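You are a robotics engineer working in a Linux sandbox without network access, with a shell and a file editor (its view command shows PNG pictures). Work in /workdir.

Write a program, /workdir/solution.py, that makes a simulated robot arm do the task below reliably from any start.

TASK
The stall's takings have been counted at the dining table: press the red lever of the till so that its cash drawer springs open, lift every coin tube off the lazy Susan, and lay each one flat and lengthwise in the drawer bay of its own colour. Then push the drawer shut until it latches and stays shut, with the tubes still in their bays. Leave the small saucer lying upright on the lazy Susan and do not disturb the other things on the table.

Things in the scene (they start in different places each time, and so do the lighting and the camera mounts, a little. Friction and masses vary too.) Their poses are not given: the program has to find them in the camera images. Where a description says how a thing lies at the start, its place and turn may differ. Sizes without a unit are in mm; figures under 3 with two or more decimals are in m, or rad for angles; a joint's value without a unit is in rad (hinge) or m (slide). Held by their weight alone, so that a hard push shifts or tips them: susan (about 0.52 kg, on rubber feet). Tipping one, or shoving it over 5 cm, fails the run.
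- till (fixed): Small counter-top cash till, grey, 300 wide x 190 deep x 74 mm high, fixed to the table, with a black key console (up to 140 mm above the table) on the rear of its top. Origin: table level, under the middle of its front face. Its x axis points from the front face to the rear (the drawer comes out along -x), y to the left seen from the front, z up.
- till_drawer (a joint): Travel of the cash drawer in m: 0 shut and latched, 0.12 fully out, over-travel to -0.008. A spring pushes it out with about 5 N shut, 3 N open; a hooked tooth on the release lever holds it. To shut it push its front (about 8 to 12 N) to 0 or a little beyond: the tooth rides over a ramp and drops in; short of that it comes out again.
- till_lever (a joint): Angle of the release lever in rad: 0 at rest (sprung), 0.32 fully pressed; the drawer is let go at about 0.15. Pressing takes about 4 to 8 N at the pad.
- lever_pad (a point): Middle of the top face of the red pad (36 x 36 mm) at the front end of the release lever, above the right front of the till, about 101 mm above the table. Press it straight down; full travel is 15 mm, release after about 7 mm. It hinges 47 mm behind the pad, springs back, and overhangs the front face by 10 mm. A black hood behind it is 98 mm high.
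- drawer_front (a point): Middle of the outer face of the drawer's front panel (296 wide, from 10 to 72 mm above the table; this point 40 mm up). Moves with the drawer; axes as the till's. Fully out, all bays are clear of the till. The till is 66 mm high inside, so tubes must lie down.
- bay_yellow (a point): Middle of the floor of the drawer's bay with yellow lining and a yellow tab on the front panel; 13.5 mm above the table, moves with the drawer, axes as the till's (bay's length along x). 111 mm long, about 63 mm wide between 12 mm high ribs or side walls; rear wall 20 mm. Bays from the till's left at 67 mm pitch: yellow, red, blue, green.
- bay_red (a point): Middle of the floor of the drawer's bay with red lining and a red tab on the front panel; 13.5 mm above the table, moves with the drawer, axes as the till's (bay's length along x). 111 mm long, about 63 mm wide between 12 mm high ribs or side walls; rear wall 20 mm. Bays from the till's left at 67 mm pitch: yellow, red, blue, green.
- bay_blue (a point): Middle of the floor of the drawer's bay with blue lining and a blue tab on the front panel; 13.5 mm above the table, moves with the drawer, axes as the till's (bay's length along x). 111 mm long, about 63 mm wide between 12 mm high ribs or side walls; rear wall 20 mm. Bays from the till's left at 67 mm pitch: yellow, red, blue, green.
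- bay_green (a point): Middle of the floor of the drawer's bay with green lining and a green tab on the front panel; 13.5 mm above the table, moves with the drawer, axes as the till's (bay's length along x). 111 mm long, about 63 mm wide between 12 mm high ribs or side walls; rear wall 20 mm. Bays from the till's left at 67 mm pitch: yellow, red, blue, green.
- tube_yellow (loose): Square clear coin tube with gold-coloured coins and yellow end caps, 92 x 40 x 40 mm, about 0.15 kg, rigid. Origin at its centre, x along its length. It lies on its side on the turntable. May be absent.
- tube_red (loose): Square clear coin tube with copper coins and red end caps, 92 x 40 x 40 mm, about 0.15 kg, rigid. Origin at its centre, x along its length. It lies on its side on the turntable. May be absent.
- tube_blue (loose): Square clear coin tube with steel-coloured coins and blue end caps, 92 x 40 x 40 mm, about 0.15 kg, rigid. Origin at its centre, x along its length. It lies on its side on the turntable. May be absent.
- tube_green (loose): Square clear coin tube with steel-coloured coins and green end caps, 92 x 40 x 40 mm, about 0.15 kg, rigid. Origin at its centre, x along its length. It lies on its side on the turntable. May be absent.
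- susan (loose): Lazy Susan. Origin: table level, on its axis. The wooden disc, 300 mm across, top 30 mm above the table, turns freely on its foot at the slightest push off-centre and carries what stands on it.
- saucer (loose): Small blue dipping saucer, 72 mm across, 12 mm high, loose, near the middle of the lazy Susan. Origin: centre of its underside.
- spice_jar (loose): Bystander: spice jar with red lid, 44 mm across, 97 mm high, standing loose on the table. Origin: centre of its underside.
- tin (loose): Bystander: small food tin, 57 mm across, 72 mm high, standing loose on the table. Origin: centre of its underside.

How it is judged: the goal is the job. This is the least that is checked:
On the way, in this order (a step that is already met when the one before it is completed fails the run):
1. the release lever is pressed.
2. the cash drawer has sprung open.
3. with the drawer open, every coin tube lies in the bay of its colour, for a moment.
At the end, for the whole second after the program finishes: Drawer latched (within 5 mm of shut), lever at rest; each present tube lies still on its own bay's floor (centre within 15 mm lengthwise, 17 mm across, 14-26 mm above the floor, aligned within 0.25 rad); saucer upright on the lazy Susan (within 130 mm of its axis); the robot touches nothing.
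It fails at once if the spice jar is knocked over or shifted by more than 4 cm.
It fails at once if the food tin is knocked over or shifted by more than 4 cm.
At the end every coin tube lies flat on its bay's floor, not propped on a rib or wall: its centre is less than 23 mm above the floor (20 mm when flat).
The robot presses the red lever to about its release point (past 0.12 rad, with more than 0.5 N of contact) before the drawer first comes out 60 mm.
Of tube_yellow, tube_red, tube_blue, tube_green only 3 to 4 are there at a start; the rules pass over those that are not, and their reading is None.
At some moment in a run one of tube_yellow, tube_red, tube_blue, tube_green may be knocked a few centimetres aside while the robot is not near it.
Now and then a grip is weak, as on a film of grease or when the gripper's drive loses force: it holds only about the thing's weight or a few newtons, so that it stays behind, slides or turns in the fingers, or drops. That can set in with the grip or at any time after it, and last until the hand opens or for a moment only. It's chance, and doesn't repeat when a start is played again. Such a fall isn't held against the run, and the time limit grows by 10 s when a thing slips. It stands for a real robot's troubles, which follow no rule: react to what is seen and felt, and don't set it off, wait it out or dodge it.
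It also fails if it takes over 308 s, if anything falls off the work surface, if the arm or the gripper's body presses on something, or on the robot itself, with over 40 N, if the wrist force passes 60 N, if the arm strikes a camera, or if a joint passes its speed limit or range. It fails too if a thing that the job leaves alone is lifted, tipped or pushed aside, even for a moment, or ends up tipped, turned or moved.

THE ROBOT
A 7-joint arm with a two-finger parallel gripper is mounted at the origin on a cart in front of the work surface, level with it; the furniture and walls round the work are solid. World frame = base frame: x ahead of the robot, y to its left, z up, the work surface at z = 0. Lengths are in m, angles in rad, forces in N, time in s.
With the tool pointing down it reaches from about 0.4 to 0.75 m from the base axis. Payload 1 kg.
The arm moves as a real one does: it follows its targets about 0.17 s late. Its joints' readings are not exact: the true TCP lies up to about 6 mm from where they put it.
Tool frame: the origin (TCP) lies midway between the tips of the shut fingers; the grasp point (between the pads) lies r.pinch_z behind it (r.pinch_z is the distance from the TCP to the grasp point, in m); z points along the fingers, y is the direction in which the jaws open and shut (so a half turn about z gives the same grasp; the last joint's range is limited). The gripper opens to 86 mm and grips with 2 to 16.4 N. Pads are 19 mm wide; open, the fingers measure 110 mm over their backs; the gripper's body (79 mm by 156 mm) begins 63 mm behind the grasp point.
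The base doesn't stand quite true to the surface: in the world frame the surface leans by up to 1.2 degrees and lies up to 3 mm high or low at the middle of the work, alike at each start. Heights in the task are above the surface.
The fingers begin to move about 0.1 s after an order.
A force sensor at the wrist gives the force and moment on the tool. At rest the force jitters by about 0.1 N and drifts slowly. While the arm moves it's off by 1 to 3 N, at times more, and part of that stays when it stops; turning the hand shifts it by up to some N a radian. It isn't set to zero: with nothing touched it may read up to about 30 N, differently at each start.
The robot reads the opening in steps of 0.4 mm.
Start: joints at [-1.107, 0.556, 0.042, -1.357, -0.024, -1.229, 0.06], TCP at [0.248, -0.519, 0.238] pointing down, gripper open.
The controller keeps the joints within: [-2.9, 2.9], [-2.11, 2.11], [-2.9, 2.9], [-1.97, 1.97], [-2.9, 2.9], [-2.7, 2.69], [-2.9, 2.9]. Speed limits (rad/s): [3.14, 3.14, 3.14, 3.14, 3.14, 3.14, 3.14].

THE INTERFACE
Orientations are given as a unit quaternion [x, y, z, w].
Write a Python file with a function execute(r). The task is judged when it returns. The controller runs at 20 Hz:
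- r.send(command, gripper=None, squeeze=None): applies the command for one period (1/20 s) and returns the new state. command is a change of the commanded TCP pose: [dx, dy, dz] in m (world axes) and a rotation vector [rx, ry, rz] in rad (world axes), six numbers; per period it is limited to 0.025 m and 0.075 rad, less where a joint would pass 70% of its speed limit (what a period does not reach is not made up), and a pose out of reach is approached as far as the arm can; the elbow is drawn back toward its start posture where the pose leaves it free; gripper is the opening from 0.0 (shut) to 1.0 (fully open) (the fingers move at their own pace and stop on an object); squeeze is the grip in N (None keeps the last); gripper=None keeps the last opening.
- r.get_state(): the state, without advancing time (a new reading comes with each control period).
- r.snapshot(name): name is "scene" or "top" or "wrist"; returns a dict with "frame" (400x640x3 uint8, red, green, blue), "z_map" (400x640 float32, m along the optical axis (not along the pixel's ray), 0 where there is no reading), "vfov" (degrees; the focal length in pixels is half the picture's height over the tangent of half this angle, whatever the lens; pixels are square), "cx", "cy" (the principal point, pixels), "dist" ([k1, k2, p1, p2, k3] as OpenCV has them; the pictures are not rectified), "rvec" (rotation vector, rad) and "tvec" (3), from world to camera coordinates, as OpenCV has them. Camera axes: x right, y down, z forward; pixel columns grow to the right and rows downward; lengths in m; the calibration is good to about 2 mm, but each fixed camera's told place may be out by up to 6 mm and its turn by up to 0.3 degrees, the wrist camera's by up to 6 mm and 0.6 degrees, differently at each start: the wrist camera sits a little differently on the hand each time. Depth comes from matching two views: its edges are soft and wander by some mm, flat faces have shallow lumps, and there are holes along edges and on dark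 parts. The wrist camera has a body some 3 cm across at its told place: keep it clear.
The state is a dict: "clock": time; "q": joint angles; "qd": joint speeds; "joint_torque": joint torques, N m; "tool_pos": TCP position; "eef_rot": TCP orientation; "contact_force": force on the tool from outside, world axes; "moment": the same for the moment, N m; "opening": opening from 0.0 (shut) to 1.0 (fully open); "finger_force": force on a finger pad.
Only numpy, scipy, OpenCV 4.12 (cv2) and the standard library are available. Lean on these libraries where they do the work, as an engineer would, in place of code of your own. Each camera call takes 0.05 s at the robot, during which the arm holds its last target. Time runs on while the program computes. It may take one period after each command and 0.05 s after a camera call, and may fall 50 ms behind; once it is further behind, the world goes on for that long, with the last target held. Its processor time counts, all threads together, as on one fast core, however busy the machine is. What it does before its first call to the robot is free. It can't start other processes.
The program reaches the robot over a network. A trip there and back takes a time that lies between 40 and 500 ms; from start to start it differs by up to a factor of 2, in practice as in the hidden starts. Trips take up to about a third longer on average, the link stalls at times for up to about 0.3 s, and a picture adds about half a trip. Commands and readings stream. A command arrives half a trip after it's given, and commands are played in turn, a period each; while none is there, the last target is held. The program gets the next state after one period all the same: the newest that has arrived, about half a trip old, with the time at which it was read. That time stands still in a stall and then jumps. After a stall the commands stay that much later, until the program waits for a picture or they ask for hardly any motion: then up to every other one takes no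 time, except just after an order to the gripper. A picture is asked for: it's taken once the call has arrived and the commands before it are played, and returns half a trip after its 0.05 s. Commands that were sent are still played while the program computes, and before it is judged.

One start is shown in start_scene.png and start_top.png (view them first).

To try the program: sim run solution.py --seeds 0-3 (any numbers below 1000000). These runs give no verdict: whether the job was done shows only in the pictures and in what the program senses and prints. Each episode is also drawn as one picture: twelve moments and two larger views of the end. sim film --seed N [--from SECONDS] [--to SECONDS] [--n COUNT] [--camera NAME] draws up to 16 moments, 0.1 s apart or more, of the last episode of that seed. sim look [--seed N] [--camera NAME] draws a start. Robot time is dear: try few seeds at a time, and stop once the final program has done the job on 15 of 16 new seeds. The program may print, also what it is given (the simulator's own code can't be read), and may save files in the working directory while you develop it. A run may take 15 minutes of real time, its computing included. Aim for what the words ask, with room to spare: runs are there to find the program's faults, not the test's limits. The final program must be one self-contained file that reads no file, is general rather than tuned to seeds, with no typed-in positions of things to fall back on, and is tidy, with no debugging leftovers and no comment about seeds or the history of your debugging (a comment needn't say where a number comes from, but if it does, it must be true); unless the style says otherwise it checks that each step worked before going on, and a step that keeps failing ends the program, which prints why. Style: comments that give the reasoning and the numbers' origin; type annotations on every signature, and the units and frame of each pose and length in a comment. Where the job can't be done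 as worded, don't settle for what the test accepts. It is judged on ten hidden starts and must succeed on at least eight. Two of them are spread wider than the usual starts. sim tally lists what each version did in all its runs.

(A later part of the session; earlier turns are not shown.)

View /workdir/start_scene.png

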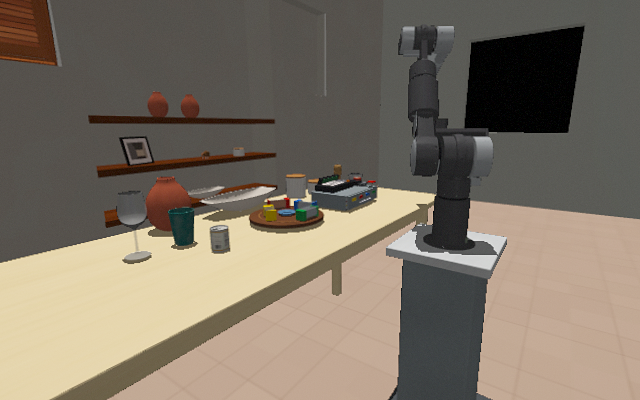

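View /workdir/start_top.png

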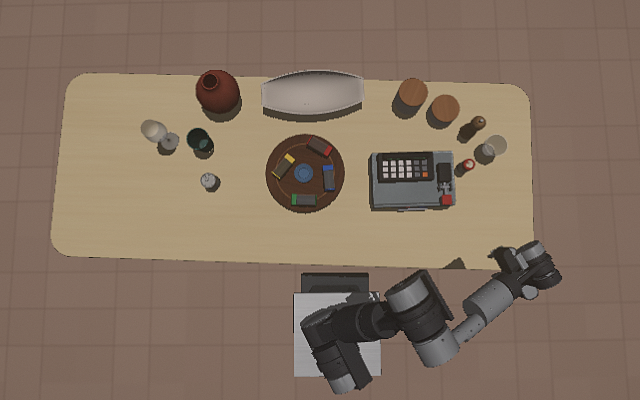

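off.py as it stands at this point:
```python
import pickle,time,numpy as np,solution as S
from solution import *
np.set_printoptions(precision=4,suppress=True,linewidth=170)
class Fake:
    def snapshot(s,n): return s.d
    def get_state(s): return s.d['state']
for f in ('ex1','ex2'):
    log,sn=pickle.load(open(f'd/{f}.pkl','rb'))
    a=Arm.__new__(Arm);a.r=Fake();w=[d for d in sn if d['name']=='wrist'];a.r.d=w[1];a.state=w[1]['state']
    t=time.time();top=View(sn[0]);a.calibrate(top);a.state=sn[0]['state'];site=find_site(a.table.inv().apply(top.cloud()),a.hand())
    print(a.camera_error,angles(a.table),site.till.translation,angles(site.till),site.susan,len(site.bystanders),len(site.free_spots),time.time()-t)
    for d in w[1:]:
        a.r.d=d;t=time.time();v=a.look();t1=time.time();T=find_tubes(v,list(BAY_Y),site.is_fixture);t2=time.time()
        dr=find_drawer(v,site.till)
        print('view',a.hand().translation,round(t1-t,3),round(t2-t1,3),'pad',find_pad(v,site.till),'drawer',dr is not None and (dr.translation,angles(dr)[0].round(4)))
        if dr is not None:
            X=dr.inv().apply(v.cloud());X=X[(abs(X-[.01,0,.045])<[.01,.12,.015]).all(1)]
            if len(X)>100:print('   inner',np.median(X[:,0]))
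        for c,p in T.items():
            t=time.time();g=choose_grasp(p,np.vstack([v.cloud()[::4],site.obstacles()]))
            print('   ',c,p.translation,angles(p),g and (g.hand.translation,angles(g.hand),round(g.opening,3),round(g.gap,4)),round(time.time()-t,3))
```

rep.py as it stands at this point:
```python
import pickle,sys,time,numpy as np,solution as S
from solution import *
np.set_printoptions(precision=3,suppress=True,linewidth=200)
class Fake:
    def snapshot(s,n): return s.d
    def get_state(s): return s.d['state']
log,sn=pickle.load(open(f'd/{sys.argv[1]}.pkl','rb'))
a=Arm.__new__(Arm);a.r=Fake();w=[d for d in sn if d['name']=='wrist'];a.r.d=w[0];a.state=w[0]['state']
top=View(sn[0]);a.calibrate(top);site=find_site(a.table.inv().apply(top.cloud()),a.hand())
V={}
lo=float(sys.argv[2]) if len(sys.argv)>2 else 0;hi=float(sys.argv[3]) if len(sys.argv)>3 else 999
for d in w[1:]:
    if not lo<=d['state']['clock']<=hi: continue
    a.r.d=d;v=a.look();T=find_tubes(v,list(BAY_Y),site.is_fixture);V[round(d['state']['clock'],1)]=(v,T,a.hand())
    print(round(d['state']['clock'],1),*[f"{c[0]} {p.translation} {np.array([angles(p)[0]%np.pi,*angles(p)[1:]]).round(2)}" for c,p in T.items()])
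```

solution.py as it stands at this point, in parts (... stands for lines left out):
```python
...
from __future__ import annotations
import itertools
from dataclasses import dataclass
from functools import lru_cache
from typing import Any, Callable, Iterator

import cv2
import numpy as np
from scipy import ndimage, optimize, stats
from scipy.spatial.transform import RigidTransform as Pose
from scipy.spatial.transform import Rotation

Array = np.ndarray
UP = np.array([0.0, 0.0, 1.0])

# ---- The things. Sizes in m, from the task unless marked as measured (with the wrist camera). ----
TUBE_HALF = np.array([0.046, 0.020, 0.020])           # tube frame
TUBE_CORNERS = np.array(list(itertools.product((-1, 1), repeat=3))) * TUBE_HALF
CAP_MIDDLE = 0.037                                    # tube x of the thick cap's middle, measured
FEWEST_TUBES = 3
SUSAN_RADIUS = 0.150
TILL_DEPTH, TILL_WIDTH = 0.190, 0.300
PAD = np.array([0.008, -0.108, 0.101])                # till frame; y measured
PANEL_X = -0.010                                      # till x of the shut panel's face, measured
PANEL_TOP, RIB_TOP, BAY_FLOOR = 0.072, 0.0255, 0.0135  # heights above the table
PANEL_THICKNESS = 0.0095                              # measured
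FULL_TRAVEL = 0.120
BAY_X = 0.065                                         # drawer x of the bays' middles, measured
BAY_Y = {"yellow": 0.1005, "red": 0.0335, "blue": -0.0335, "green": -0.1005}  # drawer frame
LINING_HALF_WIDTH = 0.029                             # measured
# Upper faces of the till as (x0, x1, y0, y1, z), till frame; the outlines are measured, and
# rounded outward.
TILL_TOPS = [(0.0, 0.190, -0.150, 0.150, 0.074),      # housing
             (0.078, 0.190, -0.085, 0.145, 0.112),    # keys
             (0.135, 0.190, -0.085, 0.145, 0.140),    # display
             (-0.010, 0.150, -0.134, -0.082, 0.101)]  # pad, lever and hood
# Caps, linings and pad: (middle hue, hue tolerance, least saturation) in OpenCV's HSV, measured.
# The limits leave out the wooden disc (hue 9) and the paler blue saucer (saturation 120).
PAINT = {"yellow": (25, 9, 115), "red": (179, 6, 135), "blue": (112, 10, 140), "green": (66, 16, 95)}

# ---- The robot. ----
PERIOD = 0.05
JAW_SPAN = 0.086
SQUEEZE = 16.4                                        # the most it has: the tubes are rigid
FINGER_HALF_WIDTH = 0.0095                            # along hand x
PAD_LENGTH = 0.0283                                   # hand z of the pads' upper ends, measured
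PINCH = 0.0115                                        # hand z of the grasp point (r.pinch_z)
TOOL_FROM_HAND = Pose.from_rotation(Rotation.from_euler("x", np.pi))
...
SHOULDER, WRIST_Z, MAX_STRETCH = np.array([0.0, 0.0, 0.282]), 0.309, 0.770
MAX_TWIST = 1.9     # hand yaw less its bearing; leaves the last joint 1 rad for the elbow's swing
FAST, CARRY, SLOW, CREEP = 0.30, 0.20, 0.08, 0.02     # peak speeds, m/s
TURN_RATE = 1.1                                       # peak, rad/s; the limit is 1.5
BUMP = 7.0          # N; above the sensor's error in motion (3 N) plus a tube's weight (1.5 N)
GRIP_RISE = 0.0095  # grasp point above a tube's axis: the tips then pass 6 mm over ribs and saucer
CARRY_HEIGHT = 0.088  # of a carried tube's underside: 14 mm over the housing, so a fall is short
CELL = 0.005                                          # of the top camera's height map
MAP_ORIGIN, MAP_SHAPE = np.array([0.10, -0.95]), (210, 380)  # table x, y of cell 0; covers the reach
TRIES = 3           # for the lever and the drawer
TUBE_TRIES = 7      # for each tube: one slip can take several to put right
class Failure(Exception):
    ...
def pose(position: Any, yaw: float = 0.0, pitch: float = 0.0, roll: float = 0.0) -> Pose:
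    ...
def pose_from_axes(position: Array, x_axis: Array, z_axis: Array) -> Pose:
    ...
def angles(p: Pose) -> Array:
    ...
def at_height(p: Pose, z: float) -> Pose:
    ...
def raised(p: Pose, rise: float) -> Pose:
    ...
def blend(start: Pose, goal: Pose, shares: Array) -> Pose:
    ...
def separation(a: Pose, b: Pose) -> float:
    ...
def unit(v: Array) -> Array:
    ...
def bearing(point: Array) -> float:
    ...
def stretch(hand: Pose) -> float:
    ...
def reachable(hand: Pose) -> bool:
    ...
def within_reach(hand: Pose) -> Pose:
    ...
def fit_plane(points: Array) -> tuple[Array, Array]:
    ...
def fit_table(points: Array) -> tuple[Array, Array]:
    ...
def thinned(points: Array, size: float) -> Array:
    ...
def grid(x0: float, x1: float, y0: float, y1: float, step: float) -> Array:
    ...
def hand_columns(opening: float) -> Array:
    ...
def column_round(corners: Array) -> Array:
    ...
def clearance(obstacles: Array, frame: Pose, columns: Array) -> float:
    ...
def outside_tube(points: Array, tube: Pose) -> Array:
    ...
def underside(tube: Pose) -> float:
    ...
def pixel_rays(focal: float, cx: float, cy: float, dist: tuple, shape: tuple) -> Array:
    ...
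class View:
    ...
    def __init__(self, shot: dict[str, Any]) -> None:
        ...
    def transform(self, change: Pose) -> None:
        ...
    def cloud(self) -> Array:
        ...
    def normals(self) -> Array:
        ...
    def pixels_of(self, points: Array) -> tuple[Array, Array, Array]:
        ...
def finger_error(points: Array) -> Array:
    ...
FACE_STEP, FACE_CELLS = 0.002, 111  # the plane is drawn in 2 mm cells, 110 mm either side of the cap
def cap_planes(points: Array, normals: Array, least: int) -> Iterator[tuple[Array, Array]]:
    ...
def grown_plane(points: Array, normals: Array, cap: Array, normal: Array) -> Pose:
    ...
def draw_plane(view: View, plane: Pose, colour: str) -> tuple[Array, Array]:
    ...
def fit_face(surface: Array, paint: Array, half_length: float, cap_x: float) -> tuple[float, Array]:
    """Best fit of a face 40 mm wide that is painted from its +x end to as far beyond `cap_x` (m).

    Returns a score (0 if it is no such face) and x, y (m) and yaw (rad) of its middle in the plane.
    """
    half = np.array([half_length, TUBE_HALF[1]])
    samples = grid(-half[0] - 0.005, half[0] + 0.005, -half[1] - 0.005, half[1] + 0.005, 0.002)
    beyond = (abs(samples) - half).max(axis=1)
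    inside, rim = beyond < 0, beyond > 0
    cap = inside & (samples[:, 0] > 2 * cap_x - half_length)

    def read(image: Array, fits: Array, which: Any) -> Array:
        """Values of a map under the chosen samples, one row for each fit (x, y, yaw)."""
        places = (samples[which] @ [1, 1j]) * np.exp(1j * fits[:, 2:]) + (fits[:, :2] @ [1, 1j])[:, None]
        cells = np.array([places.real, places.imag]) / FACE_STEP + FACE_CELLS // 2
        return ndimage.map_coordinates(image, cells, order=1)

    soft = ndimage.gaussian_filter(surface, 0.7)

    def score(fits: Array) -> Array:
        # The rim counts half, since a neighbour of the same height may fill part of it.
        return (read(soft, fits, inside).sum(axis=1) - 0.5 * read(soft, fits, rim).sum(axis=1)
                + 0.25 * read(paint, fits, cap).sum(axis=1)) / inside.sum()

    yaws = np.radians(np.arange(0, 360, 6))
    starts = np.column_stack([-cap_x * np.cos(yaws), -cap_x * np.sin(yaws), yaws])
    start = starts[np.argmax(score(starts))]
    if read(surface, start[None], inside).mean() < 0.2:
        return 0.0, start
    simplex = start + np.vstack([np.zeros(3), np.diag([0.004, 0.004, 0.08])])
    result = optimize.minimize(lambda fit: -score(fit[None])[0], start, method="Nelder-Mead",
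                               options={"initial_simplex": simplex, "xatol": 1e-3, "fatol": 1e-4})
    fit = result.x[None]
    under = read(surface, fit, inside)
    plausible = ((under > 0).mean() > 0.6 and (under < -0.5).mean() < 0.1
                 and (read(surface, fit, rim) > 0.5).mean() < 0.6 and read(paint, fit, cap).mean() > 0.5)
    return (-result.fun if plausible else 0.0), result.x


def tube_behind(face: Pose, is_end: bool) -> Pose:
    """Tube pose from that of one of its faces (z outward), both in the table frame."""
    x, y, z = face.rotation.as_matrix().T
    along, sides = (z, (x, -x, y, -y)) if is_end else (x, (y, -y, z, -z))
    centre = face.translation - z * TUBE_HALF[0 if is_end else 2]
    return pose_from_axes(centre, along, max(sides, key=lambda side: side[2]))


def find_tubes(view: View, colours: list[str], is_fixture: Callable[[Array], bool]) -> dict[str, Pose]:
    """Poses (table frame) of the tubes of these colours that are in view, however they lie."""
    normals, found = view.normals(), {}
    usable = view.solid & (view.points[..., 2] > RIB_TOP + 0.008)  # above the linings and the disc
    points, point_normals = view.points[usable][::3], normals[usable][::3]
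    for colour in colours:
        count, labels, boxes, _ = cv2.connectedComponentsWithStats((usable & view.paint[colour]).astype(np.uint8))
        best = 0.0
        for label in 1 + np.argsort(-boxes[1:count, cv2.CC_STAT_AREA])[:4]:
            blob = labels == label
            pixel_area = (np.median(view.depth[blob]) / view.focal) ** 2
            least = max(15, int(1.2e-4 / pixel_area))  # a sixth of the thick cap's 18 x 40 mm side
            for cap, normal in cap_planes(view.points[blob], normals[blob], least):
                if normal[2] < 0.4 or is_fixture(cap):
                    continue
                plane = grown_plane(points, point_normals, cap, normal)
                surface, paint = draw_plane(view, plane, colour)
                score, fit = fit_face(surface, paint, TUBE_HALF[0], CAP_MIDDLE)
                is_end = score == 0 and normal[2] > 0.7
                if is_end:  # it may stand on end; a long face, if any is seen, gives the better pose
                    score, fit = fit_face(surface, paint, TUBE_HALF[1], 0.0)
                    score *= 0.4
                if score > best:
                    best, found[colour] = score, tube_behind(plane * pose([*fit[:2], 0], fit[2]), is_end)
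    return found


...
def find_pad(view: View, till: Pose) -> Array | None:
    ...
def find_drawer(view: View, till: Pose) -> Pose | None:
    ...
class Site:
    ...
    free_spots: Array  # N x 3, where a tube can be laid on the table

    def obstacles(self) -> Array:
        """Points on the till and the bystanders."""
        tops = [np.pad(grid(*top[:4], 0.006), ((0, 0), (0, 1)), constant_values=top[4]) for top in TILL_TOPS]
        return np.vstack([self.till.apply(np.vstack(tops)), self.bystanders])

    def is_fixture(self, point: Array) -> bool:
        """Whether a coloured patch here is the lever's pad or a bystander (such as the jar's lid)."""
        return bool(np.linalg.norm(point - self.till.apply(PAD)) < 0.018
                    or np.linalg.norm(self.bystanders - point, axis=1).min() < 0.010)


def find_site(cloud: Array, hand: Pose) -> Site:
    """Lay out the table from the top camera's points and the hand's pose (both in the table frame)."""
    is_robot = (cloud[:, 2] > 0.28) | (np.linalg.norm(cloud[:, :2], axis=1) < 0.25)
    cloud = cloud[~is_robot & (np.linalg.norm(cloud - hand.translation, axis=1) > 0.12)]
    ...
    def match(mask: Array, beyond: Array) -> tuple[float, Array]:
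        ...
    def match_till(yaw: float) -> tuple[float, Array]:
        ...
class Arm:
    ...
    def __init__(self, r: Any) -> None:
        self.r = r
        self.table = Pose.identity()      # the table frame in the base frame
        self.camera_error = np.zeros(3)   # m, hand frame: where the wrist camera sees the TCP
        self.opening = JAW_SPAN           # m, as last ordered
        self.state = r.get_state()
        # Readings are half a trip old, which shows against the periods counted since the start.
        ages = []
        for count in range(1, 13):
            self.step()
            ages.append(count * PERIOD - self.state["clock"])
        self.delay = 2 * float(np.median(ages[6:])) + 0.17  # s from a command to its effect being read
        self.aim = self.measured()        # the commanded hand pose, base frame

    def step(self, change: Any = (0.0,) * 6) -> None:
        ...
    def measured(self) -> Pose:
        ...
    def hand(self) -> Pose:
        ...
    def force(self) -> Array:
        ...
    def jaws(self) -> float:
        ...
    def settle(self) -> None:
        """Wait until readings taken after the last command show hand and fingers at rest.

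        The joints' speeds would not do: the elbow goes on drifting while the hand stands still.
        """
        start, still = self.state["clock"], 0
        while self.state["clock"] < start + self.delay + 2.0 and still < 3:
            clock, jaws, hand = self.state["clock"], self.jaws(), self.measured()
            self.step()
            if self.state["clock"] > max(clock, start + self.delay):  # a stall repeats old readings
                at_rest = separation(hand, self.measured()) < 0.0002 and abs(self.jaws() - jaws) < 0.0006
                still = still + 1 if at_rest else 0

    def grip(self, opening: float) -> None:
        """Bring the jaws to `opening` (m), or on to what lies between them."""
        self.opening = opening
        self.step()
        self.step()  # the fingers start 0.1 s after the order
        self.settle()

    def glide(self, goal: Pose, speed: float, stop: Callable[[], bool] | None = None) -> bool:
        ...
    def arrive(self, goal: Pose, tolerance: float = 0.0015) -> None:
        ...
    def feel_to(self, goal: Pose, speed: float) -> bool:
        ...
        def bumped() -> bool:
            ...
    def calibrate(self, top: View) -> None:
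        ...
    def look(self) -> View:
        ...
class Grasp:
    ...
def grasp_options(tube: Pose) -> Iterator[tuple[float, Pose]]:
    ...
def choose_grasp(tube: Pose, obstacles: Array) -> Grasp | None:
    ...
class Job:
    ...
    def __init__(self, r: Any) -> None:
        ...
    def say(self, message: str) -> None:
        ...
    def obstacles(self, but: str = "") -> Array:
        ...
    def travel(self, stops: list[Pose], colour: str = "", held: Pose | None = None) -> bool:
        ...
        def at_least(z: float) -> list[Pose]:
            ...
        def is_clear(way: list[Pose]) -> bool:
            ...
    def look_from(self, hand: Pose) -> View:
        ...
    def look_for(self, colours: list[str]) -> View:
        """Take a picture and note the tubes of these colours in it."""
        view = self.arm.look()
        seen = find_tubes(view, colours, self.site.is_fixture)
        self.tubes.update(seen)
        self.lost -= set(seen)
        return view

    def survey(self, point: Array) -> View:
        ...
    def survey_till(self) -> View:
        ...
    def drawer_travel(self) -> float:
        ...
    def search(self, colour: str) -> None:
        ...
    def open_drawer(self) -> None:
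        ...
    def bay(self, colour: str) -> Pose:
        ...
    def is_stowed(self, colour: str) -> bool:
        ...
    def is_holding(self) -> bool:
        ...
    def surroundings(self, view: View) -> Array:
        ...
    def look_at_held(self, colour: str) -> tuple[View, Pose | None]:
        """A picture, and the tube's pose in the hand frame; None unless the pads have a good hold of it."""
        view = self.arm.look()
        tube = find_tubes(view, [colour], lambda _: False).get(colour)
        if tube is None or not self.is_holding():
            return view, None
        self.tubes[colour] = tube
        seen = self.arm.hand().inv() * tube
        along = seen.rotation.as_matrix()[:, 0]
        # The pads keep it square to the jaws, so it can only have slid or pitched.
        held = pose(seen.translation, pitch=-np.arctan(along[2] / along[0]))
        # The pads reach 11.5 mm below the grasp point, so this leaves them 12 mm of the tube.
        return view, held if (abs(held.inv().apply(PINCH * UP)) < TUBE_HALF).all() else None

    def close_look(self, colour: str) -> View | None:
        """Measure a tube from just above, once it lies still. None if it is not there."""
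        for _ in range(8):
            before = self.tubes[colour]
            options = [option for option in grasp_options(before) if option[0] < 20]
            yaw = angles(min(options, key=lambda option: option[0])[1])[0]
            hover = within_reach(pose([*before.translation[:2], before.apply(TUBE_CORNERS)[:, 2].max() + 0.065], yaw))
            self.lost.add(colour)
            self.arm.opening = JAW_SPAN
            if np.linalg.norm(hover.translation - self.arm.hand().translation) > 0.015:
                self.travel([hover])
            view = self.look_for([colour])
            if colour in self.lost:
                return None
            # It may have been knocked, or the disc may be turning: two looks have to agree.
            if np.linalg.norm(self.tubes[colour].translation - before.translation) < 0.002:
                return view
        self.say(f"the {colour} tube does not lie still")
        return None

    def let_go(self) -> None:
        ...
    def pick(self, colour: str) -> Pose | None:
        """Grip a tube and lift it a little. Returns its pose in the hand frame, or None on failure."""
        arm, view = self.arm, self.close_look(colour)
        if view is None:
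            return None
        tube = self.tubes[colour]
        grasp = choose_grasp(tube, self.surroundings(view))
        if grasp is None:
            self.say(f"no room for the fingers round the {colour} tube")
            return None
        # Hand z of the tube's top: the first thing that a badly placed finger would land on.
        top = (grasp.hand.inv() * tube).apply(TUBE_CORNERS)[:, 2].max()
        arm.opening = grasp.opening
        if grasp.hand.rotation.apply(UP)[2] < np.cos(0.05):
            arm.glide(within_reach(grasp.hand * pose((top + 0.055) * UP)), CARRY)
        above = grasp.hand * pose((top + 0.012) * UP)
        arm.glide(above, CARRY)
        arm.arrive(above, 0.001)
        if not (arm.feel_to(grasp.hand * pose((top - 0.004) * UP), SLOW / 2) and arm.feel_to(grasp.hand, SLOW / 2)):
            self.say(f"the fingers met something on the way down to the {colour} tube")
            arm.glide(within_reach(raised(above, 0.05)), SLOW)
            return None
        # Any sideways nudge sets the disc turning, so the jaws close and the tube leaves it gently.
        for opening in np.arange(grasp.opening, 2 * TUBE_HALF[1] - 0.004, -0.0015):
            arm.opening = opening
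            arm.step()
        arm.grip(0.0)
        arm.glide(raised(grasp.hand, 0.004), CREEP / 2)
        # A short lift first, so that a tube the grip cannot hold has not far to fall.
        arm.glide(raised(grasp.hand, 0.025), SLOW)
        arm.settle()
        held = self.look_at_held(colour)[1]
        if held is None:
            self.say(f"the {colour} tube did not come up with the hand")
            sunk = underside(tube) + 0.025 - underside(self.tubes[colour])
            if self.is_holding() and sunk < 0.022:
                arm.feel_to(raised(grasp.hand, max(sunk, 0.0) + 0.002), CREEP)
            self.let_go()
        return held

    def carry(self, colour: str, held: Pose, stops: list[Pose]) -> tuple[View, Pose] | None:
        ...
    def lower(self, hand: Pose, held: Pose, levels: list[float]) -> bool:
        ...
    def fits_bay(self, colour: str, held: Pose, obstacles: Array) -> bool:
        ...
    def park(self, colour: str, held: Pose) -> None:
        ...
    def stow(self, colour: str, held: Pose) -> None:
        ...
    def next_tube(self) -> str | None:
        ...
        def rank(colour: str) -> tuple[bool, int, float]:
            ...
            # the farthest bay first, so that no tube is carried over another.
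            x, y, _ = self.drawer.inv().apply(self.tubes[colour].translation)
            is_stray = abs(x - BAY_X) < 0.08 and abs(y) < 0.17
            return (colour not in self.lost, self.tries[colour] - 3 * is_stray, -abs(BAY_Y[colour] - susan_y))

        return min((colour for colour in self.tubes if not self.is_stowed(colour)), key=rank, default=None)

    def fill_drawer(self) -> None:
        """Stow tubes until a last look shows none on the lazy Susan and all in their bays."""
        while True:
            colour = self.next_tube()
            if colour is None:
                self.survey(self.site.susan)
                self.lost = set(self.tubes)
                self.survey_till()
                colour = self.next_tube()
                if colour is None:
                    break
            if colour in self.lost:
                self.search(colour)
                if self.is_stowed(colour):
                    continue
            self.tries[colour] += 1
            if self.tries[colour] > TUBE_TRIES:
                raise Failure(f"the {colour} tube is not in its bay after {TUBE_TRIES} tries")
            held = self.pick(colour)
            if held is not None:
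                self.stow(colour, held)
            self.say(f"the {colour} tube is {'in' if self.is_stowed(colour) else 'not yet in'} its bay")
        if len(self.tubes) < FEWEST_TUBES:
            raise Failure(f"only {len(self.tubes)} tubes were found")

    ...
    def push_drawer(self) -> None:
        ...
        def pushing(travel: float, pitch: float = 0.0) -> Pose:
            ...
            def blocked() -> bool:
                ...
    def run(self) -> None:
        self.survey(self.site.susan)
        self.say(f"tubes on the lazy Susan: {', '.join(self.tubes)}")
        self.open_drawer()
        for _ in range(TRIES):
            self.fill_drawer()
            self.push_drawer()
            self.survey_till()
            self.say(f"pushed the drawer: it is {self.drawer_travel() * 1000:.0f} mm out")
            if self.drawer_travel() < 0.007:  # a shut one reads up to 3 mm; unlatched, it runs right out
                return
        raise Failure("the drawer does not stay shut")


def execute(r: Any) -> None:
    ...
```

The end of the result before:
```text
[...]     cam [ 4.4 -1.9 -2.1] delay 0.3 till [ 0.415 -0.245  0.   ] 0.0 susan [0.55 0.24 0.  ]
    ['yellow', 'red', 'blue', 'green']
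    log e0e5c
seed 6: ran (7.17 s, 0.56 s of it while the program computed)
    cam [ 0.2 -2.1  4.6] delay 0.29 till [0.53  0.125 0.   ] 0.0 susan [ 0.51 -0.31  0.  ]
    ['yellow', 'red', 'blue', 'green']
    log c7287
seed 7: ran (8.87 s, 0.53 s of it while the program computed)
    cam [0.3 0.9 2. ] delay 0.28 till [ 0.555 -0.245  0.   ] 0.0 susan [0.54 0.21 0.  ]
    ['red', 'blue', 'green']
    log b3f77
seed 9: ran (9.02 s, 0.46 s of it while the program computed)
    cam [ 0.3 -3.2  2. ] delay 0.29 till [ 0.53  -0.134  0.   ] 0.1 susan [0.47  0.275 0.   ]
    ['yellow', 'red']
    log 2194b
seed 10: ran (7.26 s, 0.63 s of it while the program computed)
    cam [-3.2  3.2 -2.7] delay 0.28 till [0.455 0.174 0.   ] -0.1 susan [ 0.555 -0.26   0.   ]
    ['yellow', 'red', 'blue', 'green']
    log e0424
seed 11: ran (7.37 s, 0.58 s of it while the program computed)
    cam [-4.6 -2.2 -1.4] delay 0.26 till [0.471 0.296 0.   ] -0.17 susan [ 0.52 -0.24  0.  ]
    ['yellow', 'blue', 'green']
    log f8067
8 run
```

```bash
cd /workdir; cat > col.py <<'E'
import pickle,sys,numpy as np,cv2
from solution import *
np.set_printoptions(precision=0,suppress=True,linewidth=200)
class Fake:
    def snapshot(s,n): return s.d
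    def get_state(s): return s.d['state']
ims=[]
for tag in '94cb6 21f0d e0e5c c7287 b3f77 2194b e0424 f8067'.split():
    log,sn=pickle.load(open(f'd/{tag}.pkl','rb'))
    a=Arm.__new__(Arm);a.r=Fake();a.r.d=sn[1];a.state=sn[1]['state'];top=View(sn[0]);a.calibrate(top);site=find_site(a.table.inv().apply(top.cloud()),a.hand())
    a.r.d=sn[2];v=a.look();hsv=cv2.cvtColor(cv2.blur(sn[2]['frame'],(3,3)),cv2.COLOR_RGB2HSV).astype(int)
    on=v.solid&(np.linalg.norm(v.points[...,:2]-site.susan[:2],axis=2)<.14);z=v.points[...,2]
    print(tag,list(find_tubes(v,list(BAY_Y),site.is_fixture)))
    for nm,h,w,m in (('y',25,12,z>.067),('r',0,7,z>.067),('b',110,20,z>.067),('g',66,20,z>.067),('saucer',103,20,z<.045),('wood',9,15,z<.033)):
        dh=(hsv[...,0]-h+90)%180-90;mm=on&m&(abs(dh)<w)&(hsv[...,1]>60);mm=cv2.erode(mm.astype('u1'),np.ones((3,3)))>0
        if mm.sum()>30: print('   ',nm,mm.sum(),np.percentile(dh[mm]+h,[5,50,95]),np.percentile(hsv[mm][:,1],[5,50,90,97]),np.percentile(hsv[mm][:,2],[5,50,95]))
    im=sn[2]['frame'][:260,170:470,::-1];pm=np.zeros_like(sn[2]['frame'])
    for c,k in zip(PAINT,((0,255,255),(0,0,255),(255,0,0),(0,255,0))): pm[v.paint[c]]=k
    ims.append(np.hstack([im,pm[:260,170:470]]))
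cv2.imwrite('m.png',np.vstack([np.hstack(ims[i:i+2]) for i in range(0,8,2)]))
E
python3 col.py
```

View /workdir/m.png

```text
94cb6 ['red', 'green']
    y 971 [17. 18. 19.] [ 98. 106. 150. 155.] [63. 77. 89.]
    r 526 [2. 2. 3.] [155. 173. 176. 177.] [121. 160. 163.]
    b 642 [110. 111. 112.] [118. 129. 134. 140.] [116. 137. 139.]
    g 459 [62. 64. 64.] [113. 122. 125. 126.] [106. 115. 118.]
    saucer 2180 [101. 102. 103.] [88. 93. 95. 96.] [ 95. 106. 114.]
    wood 22894 [10. 12. 14.] [ 93. 113. 122. 130.] [44. 72. 94.]
21f0d ['yellow', 'red', 'green']
    y 2353 [16. 20. 30.] [ 89.  98. 141. 148.] [ 49.  91. 152.]
    r 430 [1. 1. 2.] [155. 177. 180. 181.] [101. 145. 148.]
    b 356 [109. 110. 111.] [128. 141. 154. 160.] [ 87.  95. 132.]
    g 569 [65. 66. 66.] [118. 127. 130. 131.] [ 93. 113. 128.]
    saucer 2273 [103. 104. 105.] [101. 104. 107. 108.] [ 88.  96. 110.]
    wood 21056 [ 9. 11. 12.] [111. 124. 130. 133.] [ 55.  77. 100.]
e0e5c ['yellow', 'red', 'blue', 'green']
    y 2707 [16. 20. 28.] [ 89. 121. 154. 159.] [ 39.  99. 152.]
    r 321 [1. 1. 2.] [162. 179. 182. 184.] [136. 165. 166.]
    b 559 [109. 109. 110.] [146. 164. 169. 173.] [ 93. 166. 167.]
    g 468 [65. 66. 67.] [118. 123. 126. 129.] [ 86.  96. 170.]
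    saucer 2184 [102. 103. 103.] [ 99. 104. 107. 108.] [ 73.  85. 143.]
    wood 23104 [10. 11. 13.] [120. 133. 138. 141.] [46. 80. 91.]
c7287 ['yellow', 'red', 'blue', 'green']
    y 3477 [17. 21. 30.] [ 91. 114. 154. 160.] [ 38.  84. 138.]
    r 630 [1. 1. 2.] [165. 170. 174. 179.] [102. 132. 133.]
    b 391 [109. 110. 110.] [160. 169. 174. 176.] [105. 127. 129.]
    g 392 [66. 66. 67.] [119. 134. 138. 139.] [ 60. 111. 116.]
    saucer 2234 [103. 104. 104.] [106. 108. 111. 112.] [ 93.  99. 113.]
    wood 21008 [11. 12. 13.] [126. 133. 138. 141.] [47. 69. 78.]
b3f77 ['red', 'blue', 'green']
    y 863 [15. 17. 19.] [127. 144. 156. 160.] [35. 39. 47.]
    r 378 [0. 1. 2.] [143. 180. 185. 188.] [ 63.  91. 142.]
    b 373 [110. 110. 110.] [156. 176. 180. 182.] [ 94. 122. 129.]
    g 535 [66. 66. 67.] [123. 132. 135. 136.] [ 85. 126. 130.]
    saucer 2264 [103. 104. 105.] [ 99. 106. 109. 110.] [ 61.  72. 106.]
    wood 24427 [ 9. 11. 12.] [125. 136. 142. 145.] [39. 71. 82.]
2194b ['yellow', 'red']
    y 3361 [17. 20. 28.] [ 74.  92. 141. 145.] [ 62.  92. 156.]
    r 387 [2. 3. 3.] [151. 161. 163. 164.] [120. 140. 144.]
    b 475 [110. 111. 111.] [129. 137. 139. 140.] [118. 132. 140.]
    saucer 1833 [104. 105. 106.] [87. 94. 98. 99.] [ 92. 109. 121.]
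    wood 25200 [ 9. 11. 13.] [ 98. 119. 131. 133.] [58. 79. 96.]
e0424 ['yellow', 'red', 'blue', 'green']
    y 3094 [17. 20. 27.] [ 89.  98. 153. 159.] [ 53. 101. 181.]
    r 348 [1. 1. 2.] [154. 180. 184. 185.] [ 93. 138. 144.]
    b 395 [108. 108. 109.] [133. 169. 176. 180.] [ 67.  69. 109.]
    g 569 [65. 66. 66.] [113. 128. 131. 134.] [ 95. 105. 110.]
    saucer 2310 [104. 105. 105.] [ 95.  99. 101. 102.] [ 82.  92. 107.]
    wood 20290 [ 9. 10. 12.] [120. 135. 141. 145.] [37. 63. 79.]
f8067 ['yellow', 'blue', 'green']
    y 3239 [17. 20. 24.] [ 83.  97. 157. 159.] [ 74.  94. 177.]
    b 365 [110. 110. 110.] [148. 179. 182. 184.] [ 76. 134. 139.]
    g 505 [66. 67. 67.] [119. 134. 137. 138.] [ 71. 111. 115.]
    saucer 1755 [103. 104. 105.] [101. 104. 106. 107.] [ 85. 105. 120.]
    wood 23746 [10. 11. 13.] [119. 131. 137. 140.] [41. 65. 89.]
```

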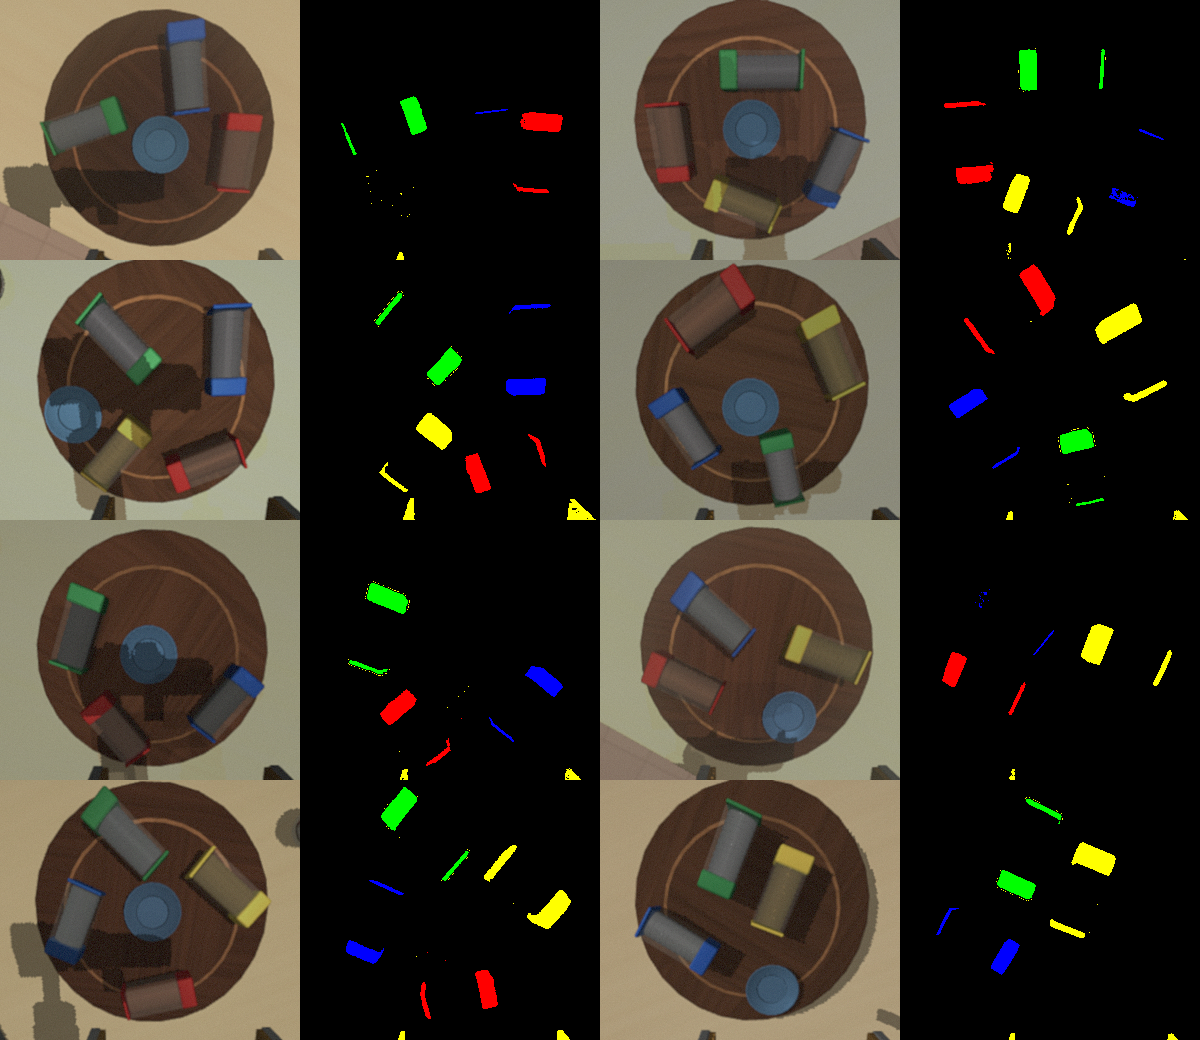

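```bash
cd /workdir; cat > ed.py <<'E'
s=open('solution.py').read()
def rep(a,b):
    global s
    assert s.count(a)==1,(s.count(a),a)
    s=s.replace(a,b)
def save(): open('solution.py','w').write(s)
E
python3 - <<'E'
exec(open('ed.py').read())
rep('''# Caps, linings and pad: (middle hue, hue tolerance, least saturation) in OpenCV's HSV, measured.
# The limits leave out the wooden disc (hue 9) and the paler blue saucer (saturation 120).
PAINT = {"yellow": (25, 9, 115), "red": (179, 6, 135), "blue": (112, 10, 140), "green": (66, 16, 95)}
''','''# Caps, linings and pad: (middle hue, hue tolerance, least saturation) in OpenCV's HSV. Hues are
# measured. Glare takes up to a third off the saturation, so those limits are low, and it is left to
# the shape to tell a tube from the saucer or the disc.
PAINT = {"yellow": (28, 10, 95), "red": (178, 8, 100), "blue": (112, 14, 65), "green": (66, 20, 55)}
''')
rep("SUSAN_RADIUS = 0.150\n","SUSAN_RADIUS, SAUCER_TOP = 0.150, 0.042                # the saucer's rim above the table\n")
rep("from scipy.spatial.transform import RigidTransform","from scipy.spatial import KDTree\nfrom scipy.spatial.transform import RigidTransform")
rep('''    yaws = np.radians(np.arange(0, 360, 6))
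    starts = np.column_stack([-cap_x * np.cos(yaws), -cap_x * np.sin(yaws), yaws])
''','''    # The plane's origin is the middle of the painted patch. That is the cap's, unless the coins'
    # colour passed for paint and drew it toward the middle of the face.
    starts = np.array([(-x * np.cos(yaw), -x * np.sin(yaw), yaw)
                       for x in {cap_x, cap_x / 2, 0.0} for yaw in np.radians(np.arange(0, 360, 8))])
''')
rep('''def find_tubes(view: View, colours: list[str], is_fixture: Callable[[Array], bool]) -> dict[str, Pose]:
    """Poses (table frame) of the tubes of these colours that are in view, however they lie."""
    normals, found = view.normals(), {}
''','''def find_tubes(view: View, colours: list[str], site: Site) -> dict[str, Pose]:
    """Poses (table frame) of the tubes of these colours that are in view, however they lie."""
    normals, fits = view.normals(), []
''')
rep('''        count, labels, boxes, _ = cv2.connectedComponentsWithStats((usable & view.paint[colour]).astype(np.uint8))
        best = 0.0
''','''        painted = usable & view.paint[colour]
        painted[painted] = ~site.is_fixture(view.points[painted])
        count, labels, boxes, _ = cv2.connectedComponentsWithStats(painted.astype(np.uint8))
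''')
rep("if normal[2] < 0.4 or is_fixture(cap):","if normal[2] < 0.4:")
rep('''                if score > best:
                    best, found[colour] = score, tube_behind(plane * pose([*fit[:2], 0], fit[2]), is_end)
    return found
''','''                if score > 0:
                    fits.append((score, colour, tube_behind(plane * pose([*fit[:2], 0], fit[2]), is_end)))
    # The best fits first: one place for each colour, and one colour for each place.
    found: dict[str, Pose] = {}
    for _, colour, tube in sorted(fits, key=lambda fit: -fit[0]):
        if colour not in found and all(np.linalg.norm(tube.translation - other.translation) > 0.03
                                       for other in found.values()):
            found[colour] = tube
    return found
''')
rep('''    def is_fixture(self, point: Array) -> bool:
        """Whether a coloured patch here is the lever's pad or a bystander (such as the jar's lid)."""
        return bool(np.linalg.norm(point - self.till.apply(PAD)) < 0.018
                    or np.linalg.norm(self.bystanders - point, axis=1).min() < 0.010)
''','''    def over_susan(self, points: Array) -> Array:
        """Which of `points` lie on or above the disc."""
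        return np.linalg.norm(points[:, :2] - self.susan[:2], axis=1) < SUSAN_RADIUS

    def is_fixture(self, points: Array) -> Array:
        """Which of `points` are no tube's top, being on the saucer, the pad or a bystander (the jar's lid)."""
        on_pad = (abs(points - self.till.apply(PAD)) < [0.035, 0.035, 0.004]).all(axis=1)
        on_bystander = KDTree(self.bystanders).query(points, distance_upper_bound=0.012)[0] < np.inf
        return on_pad | on_bystander | (self.over_susan(points) & (points[:, 2] < SAUCER_TOP + 0.004))
''')
rep("find_tubes(view, colours, self.site.is_fixture)","find_tubes(view, colours, self.site)")
rep("find_tubes(view, [colour], lambda _: False)","find_tubes(view, [colour], self.site)")
rep('''                self.travel([hover])
            view = self.look_for([colour])
''','''                self.travel([hover])
            else:
                self.arm.wait(0.8)  # long enough for a slow turn of the disc to show
            view = self.look_for([colour])
''')
rep('''    def grip(self, opening''','''    def wait(self, seconds: float) -> None:
        for _ in range(round(seconds / PERIOD)):
            self.step()

    def grip(self, opening''')
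rep('''        self.step()
        self.step()  # the fingers start 0.1 s after the order
''','''        self.wait(0.1)  # the fingers start this long after the order
''')
rep('''        arm.arrive(above, 0.001)
''','''        arm.arrive(above)
        # A last look: it cancels what error is left, and shows if the disc has crept on meanwhile.
        self.look_for([colour])
        drift = self.tubes[colour].translation - tube.translation
        if np.linalg.norm(drift) > 0.005:
            self.say(f"the {colour} tube has moved")
            return None
        tube, grasp.hand = self.tubes[colour], Pose.from_translation(drift) * grasp.hand
        if np.linalg.norm(drift) > grasp.gap / 3:
            above = Pose.from_translation(drift) * above
            arm.glide(above, SLOW)
            arm.arrive(above, 0.001)
''')
rep('''    def fill_drawer(self) -> None:''','''    def check_susan(self) -> None:
        """Note the tubes on the lazy Susan. By height too, in case glare hides a cap's colour."""
        points = self.survey(self.site.susan).cloud()
        points = points[self.site.over_susan(points) & (points[:, 2] > 0.060) & (points[:, 2] < 0.13)]
        if len(points) < 300 or self.next_tube() is not None:  # a tube's top is some 2000 points
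            return
        middle = np.median(points, axis=0)
        for twist in (0.0, 1.2, -1.2):
            self.look_from(pose([*middle[:2], 0.17], bearing(middle) + twist))
            if self.next_tube() is not None:
                return
        raise Failure("something lies on the lazy Susan that is not recognised as a tube")

    def fill_drawer(self) -> None:''')
rep('''                self.survey(self.site.susan)
                self.lost = set(self.tubes)
                self.survey_till()
                colour = self.next_tube()
                if colour is None:
                    break
''','''                self.check_susan()
                colour = self.next_tube()
            if colour is None:
                self.lost = set(self.tubes)  # any of them may have been knocked since it was stowed
                self.survey_till()
                colour = self.next_tube()
            if colour is None:
                break
''')
save()
E
sed -i 's/site.is_fixture/site/' col.py rep.py off.py; python3 col.py | grep '\['"'"; python3 off.py | cut -c1-110 | tail -42;  python3 rep.py d2d53 | cut -c1-200
```

View /workdir/m.png

```text
94cb6 ['red', 'green', 'blue']
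21f0d ['blue', 'yellow', 'green', 'red']
e0e5c ['blue', 'yellow', 'red', 'green']
c7287 ['yellow', 'blue', 'red', 'green']
b3f77 ['green', 'red', 'blue']
2194b ['yellow', 'red', 'blue']
e0424 ['yellow', 'blue', 'red', 'green']
f8067 ['blue', 'green', 'yellow']
[-0.0026 -0.0023  0.0026] [-0.     -0.0056  0.0022] [0.4514 0.2906 0.    ] [-0.1745  0.      0.    ] [ 0.63 -0
view [ 0.4821 -0.2531  0.2834] 0.017 0.093 pad None drawer False
    red [ 0.5433 -0.1538  0.0498] [ 2.4875 -0.0073  0.0105] (array([ 0.5495, -0.1586,  0.0477]), array([-0.654
    yellow [ 0.5703 -0.0331  0.0497] [ 0.8239 -0.01    0.0082] (array([ 0.5703, -0.0331,  0.0477]), array([ 0.
view [ 0.48   -0.2525  0.2022] 0.016 0.078 pad None drawer False
    yellow [ 0.5707 -0.0332  0.0497] [ 0.8242 -0.0051  0.0001] (array([ 0.5707, -0.0332,  0.0477]), array([ 0.
    red [ 0.5434 -0.1538  0.0497] [ 2.4923 -0.0085  0.0087] (array([ 0.543 , -0.1535,  0.0478]), array([-0.649
view [0.5518 0.1168 0.2523] 0.014 0.154 pad [0.4413 0.1686 0.1013] drawer (array([0.444 , 0.2919, 0.    ]), np
    red [ 0.5445 -0.1487  0.0497] [ 2.4865 -0.0082  0.0057] (array([ 0.5445, -0.1487,  0.0477]), array([-0.655
    yellow [ 0.5711 -0.0283  0.0498] [ 0.8147 -0.0053  0.0078] (array([ 0.5711, -0.0282,  0.0478]), array([ 0.
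    blue [ 0.6995 -0.0392  0.0497] [ 0.3243 -0.0076  0.0017] (array([ 0.6995, -0.0392,  0.0477]), array([ 0.32
view [0.5507 0.1165 0.152 ] 0.019 0.138 pad [0.4424 0.1752 0.1014] drawer (array([0.4438, 0.292 , 0.    ]), np
    yellow [ 0.5715 -0.028   0.0498] [ 0.8156 -0.0049  0.0066] (array([ 0.5715, -0.028 ,  0.0478]), array([ 0.
view [0.5519 0.1169 0.2529] 0.018 0.141 pad [0.4421 0.1764 0.1015] drawer (array([0.4434, 0.292 , 0.    ]), np
    yellow [ 0.5707 -0.0277  0.0498] [ 0.8148 -0.0038 -0.0019] (array([ 0.5707, -0.0277,  0.0478]), array([ 0.
    red [ 0.5449 -0.1482  0.0498] [ 2.4774 -0.0047  0.0043] (array([ 0.5449, -0.1482,  0.0478]), array([-0.664
    blue [ 0.6993 -0.0385  0.0497] [ 0.3202 -0.0108  0.0005] (array([ 0.6994, -0.0385,  0.0477]), array([ 0.32
view [0.5518 0.1168 0.2522] 0.016 0.098 pad [0.4414 0.1753 0.1014] drawer (array([0.4438, 0.292 , 0.    ]), np
    yellow [ 0.5709 -0.0289  0.0497] [ 0.8064 -0.0051  0.0041] (array([ 0.5709, -0.0288,  0.0477]), array([ 0.
view [ 0.3816 -0.0032  0.204 ] 0.018 0.077 pad [0.4412 0.1745 0.1013] drawer (array([0.4423, 0.2922, 0.    ]),
view [ 0.7443 -0.0215  0.2859] 0.019 0.136 pad None drawer (array([0.4452, 0.2917, 0.    ]), np.float64(-0.187
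    yellow [ 0.5731 -0.0298  0.0498] [ 0.8246 -0.0062  0.0048] (array([ 0.5731, -0.0298,  0.0478]), array([ 0.
    blue [ 0.7015 -0.0405  0.0499] [ 0.3191 -0.0053  0.0017] (array([ 0.702 , -0.0403,  0.048 ]), array([ 0.31
view [ 0.7442 -0.0207  0.2856] 0.018 0.122 pad [0.4429 0.1746 0.1009] drawer (array([0.4463, 0.2915, 0.    ]),
    blue [ 0.7013 -0.0402  0.05  ] [ 0.3273 -0.0048  0.0063] (array([ 0.7017, -0.04  ,  0.048 ]), array([ 0.32
    red [ 0.5469 -0.151   0.0496] [ 2.4821 -0.0002 -0.0014] (array([ 0.5469, -0.151 ,  0.0476]), array([-0.659
[-0.0026 -0.0023  0.0027] [-0.     -0.005   0.0024] [0.4464 0.2906 0.    ] [-0.1745  0.      0.    ] [ 0.63 -0
view [0.4327 0.2978 0.2   ] 0.014 0.022 pad [0.4415 0.1784 0.1013] drawer (array([0.442 , 0.2914, 0.    ]), np
view [0.4422 0.1781 0.1196] 0.016 0.032 pad [0.4425 0.1772 0.1014] drawer (array([0.4424, 0.2913, 0.    ]), np
view [0.423  0.3    0.2003] 0.022 0.03 pad [0.4412 0.1783 0.1013] drawer (array([0.3246, 0.3103, 0.    ]), np.
   inner 0.009352190371294422
view [0.403  0.3029 0.1306] 0.016 0.028 pad [0.4419 0.1788 0.1013] drawer (array([0.3249, 0.3102, 0.    ]), np
   inner 0.00930488994116846
view [0.3047 0.3193 0.1312] 0.017 0.025 pad None drawer (array([0.3239, 0.3105, 0.    ]), np.float64(-0.1771))
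view [ 0.4725 -0.1195  0.15  ] 0.014 0.085 pad None drawer False
    red [ 0.5439 -0.1517  0.0497] [ 2.4976 -0.0065  0.0064] (array([ 0.5437, -0.1516,  0.0478]), array([-0.643
    yellow [ 0.5704 -0.032   0.0497] [ 0.8295 -0.0067 -0.0028] (array([ 0.5704, -0.032 ,  0.0477]), array([ 0.
view [ 0.4694 -0.1198  0.0308] 0.015 0.105 pad None drawer False
    red [ 0.5448 -0.1517  0.0498] [ 2.4886 -0.0049  0.0044] (array([ 0.5511, -0.1565,  0.0477]), array([-0.652
6.1 y [ 0.388 -0.319  0.05 ] [ 1.83 -0.01 -0.01] g [ 0.394 -0.191  0.05 ] [ 1.05 -0.   -0.  ] r [ 0.528 -0.204  0.05 ] [ 2.64 -0.01 -0.01] b [ 0.505 -0.319  0.05 ] [ 0.49 -0.01 -0.01]
9.6
18.7
23.1 r [ 0.527 -0.206  0.05 ] [ 2.65 -0.   -0.01] g [ 0.394 -0.193  0.05 ] [ 1.07 -0.   -0.  ] b [ 0.505 -0.321  0.05 ] [ 0.48 -0.   -0.01] y [ 0.388 -0.32   0.05 ] [ 1.84 -0.01 -0.  ]
32.8 b [ 0.505 -0.321  0.05 ] [ 0.49 -0.   -0.01] y [ 0.387 -0.321  0.076] [ 1.84 -0.01 -0.  ]
42.0 y [0.396 0.283 0.109] [ 2.98 -0.    0.01]
52.0 y [0.397 0.283 0.033] [ 2.98 -0.01  0.  ]
57.0 b [ 0.506 -0.318  0.05 ] [ 0.49 -0.   -0.  ] r [ 0.53  -0.203  0.05 ] [ 2.64 -0.01  0.  ] g [ 0.368 -0.158  0.05 ] [ 1.06 -0.   -0.  ]
65.3 b [ 0.508 -0.317  0.05 ] [ 0.51 -0.01  0.  ] r [ 0.53  -0.203  0.075] [ 2.64 -0.    0.  ]
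73.5 y [0.397 0.281 0.033] [ 2.98 -0.01  0.  ] r [0.386 0.216 0.109] [2.99 0.   0.  ]
83.1 r [0.386 0.217 0.033] [ 2.98 -0.   -0.  ] y [0.398 0.281 0.033] [ 2.97 -0.    0.  ]
88.2 g [ 0.367 -0.159  0.05 ] [ 1.08 -0.01 -0.01] b [ 0.508 -0.318  0.05 ] [ 0.51 -0.01 -0.  ]
88.6 g [ 0.367 -0.159  0.05 ] [ 1.08 -0.01 -0.  ] b [ 0.508 -0.318  0.05 ] [ 0.51 -0.01  0.  ]
96.9 b [ 0.508 -0.318  0.075] [ 0.51 -0.01  0.  ] g [ 0.368 -0.16   0.05 ] [ 1.06 -0.01 -0.  ]
105.1 y [0.398 0.279 0.033] [ 2.97 -0.    0.  ] r [0.386 0.215 0.033] [2.98 0.   0.  ] b [0.375 0.15  0.109] [ 2.98  0.01 -0.01]
113.5 y [0.398 0.279 0.033] [ 2.98 -0.    0.  ] b [0.377 0.15  0.033] [ 2.98 -0.   -0.  ]
117.3 g [ 0.364 -0.158  0.05 ] [ 1.07 -0.    0.  ]
119.0 g [ 0.364 -0.158  0.05 ] [ 1.08 -0.01 -0.  ]
127.3 g [ 0.364 -0.158  0.075] [ 1.08 -0.    0.  ]
133.4 y [0.398 0.278 0.033] [ 2.98 -0.    0.  ] r [0.387 0.213 0.033] [2.98 0.   0.  ] b [0.376 0.149 0.033] [ 2.98 -0.   -0.  ] g [0.366 0.085 0.109] [ 2.99 -0.01  0.  ]
142.0 y [0.397 0.278 0.033] [ 2.98 -0.    0.  ] r [0.387 0.213 0.033] [2.97 0.   0.  ] g [0.366 0.084 0.033] [ 2.99 -0.    0.  ] b [0.377 0.148 0.033] [ 2.98 -0.   -0.  ]
146.4 y [0.399 0.277 0.033] [ 2.98 -0.    0.  ] r [0.389 0.212 0.033] [ 2.98  0.   -0.  ] g [0.368 0.081 0.033] [ 2.98 -0.    0.  ] b [0.378 0.146 0.033] [ 2.98 -0.   -0.  ]
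149.8 g [0.366 0.086 0.033] [ 2.98 -0.    0.  ] y [0.397 0.28  0.033] [ 2.98 -0.    0.  ] b [0.376 0.151 0.033] [2.99 0.   0.  ] r [0.386 0.217 0.033] [ 2.97  0.   -0.  ]
165.1
```

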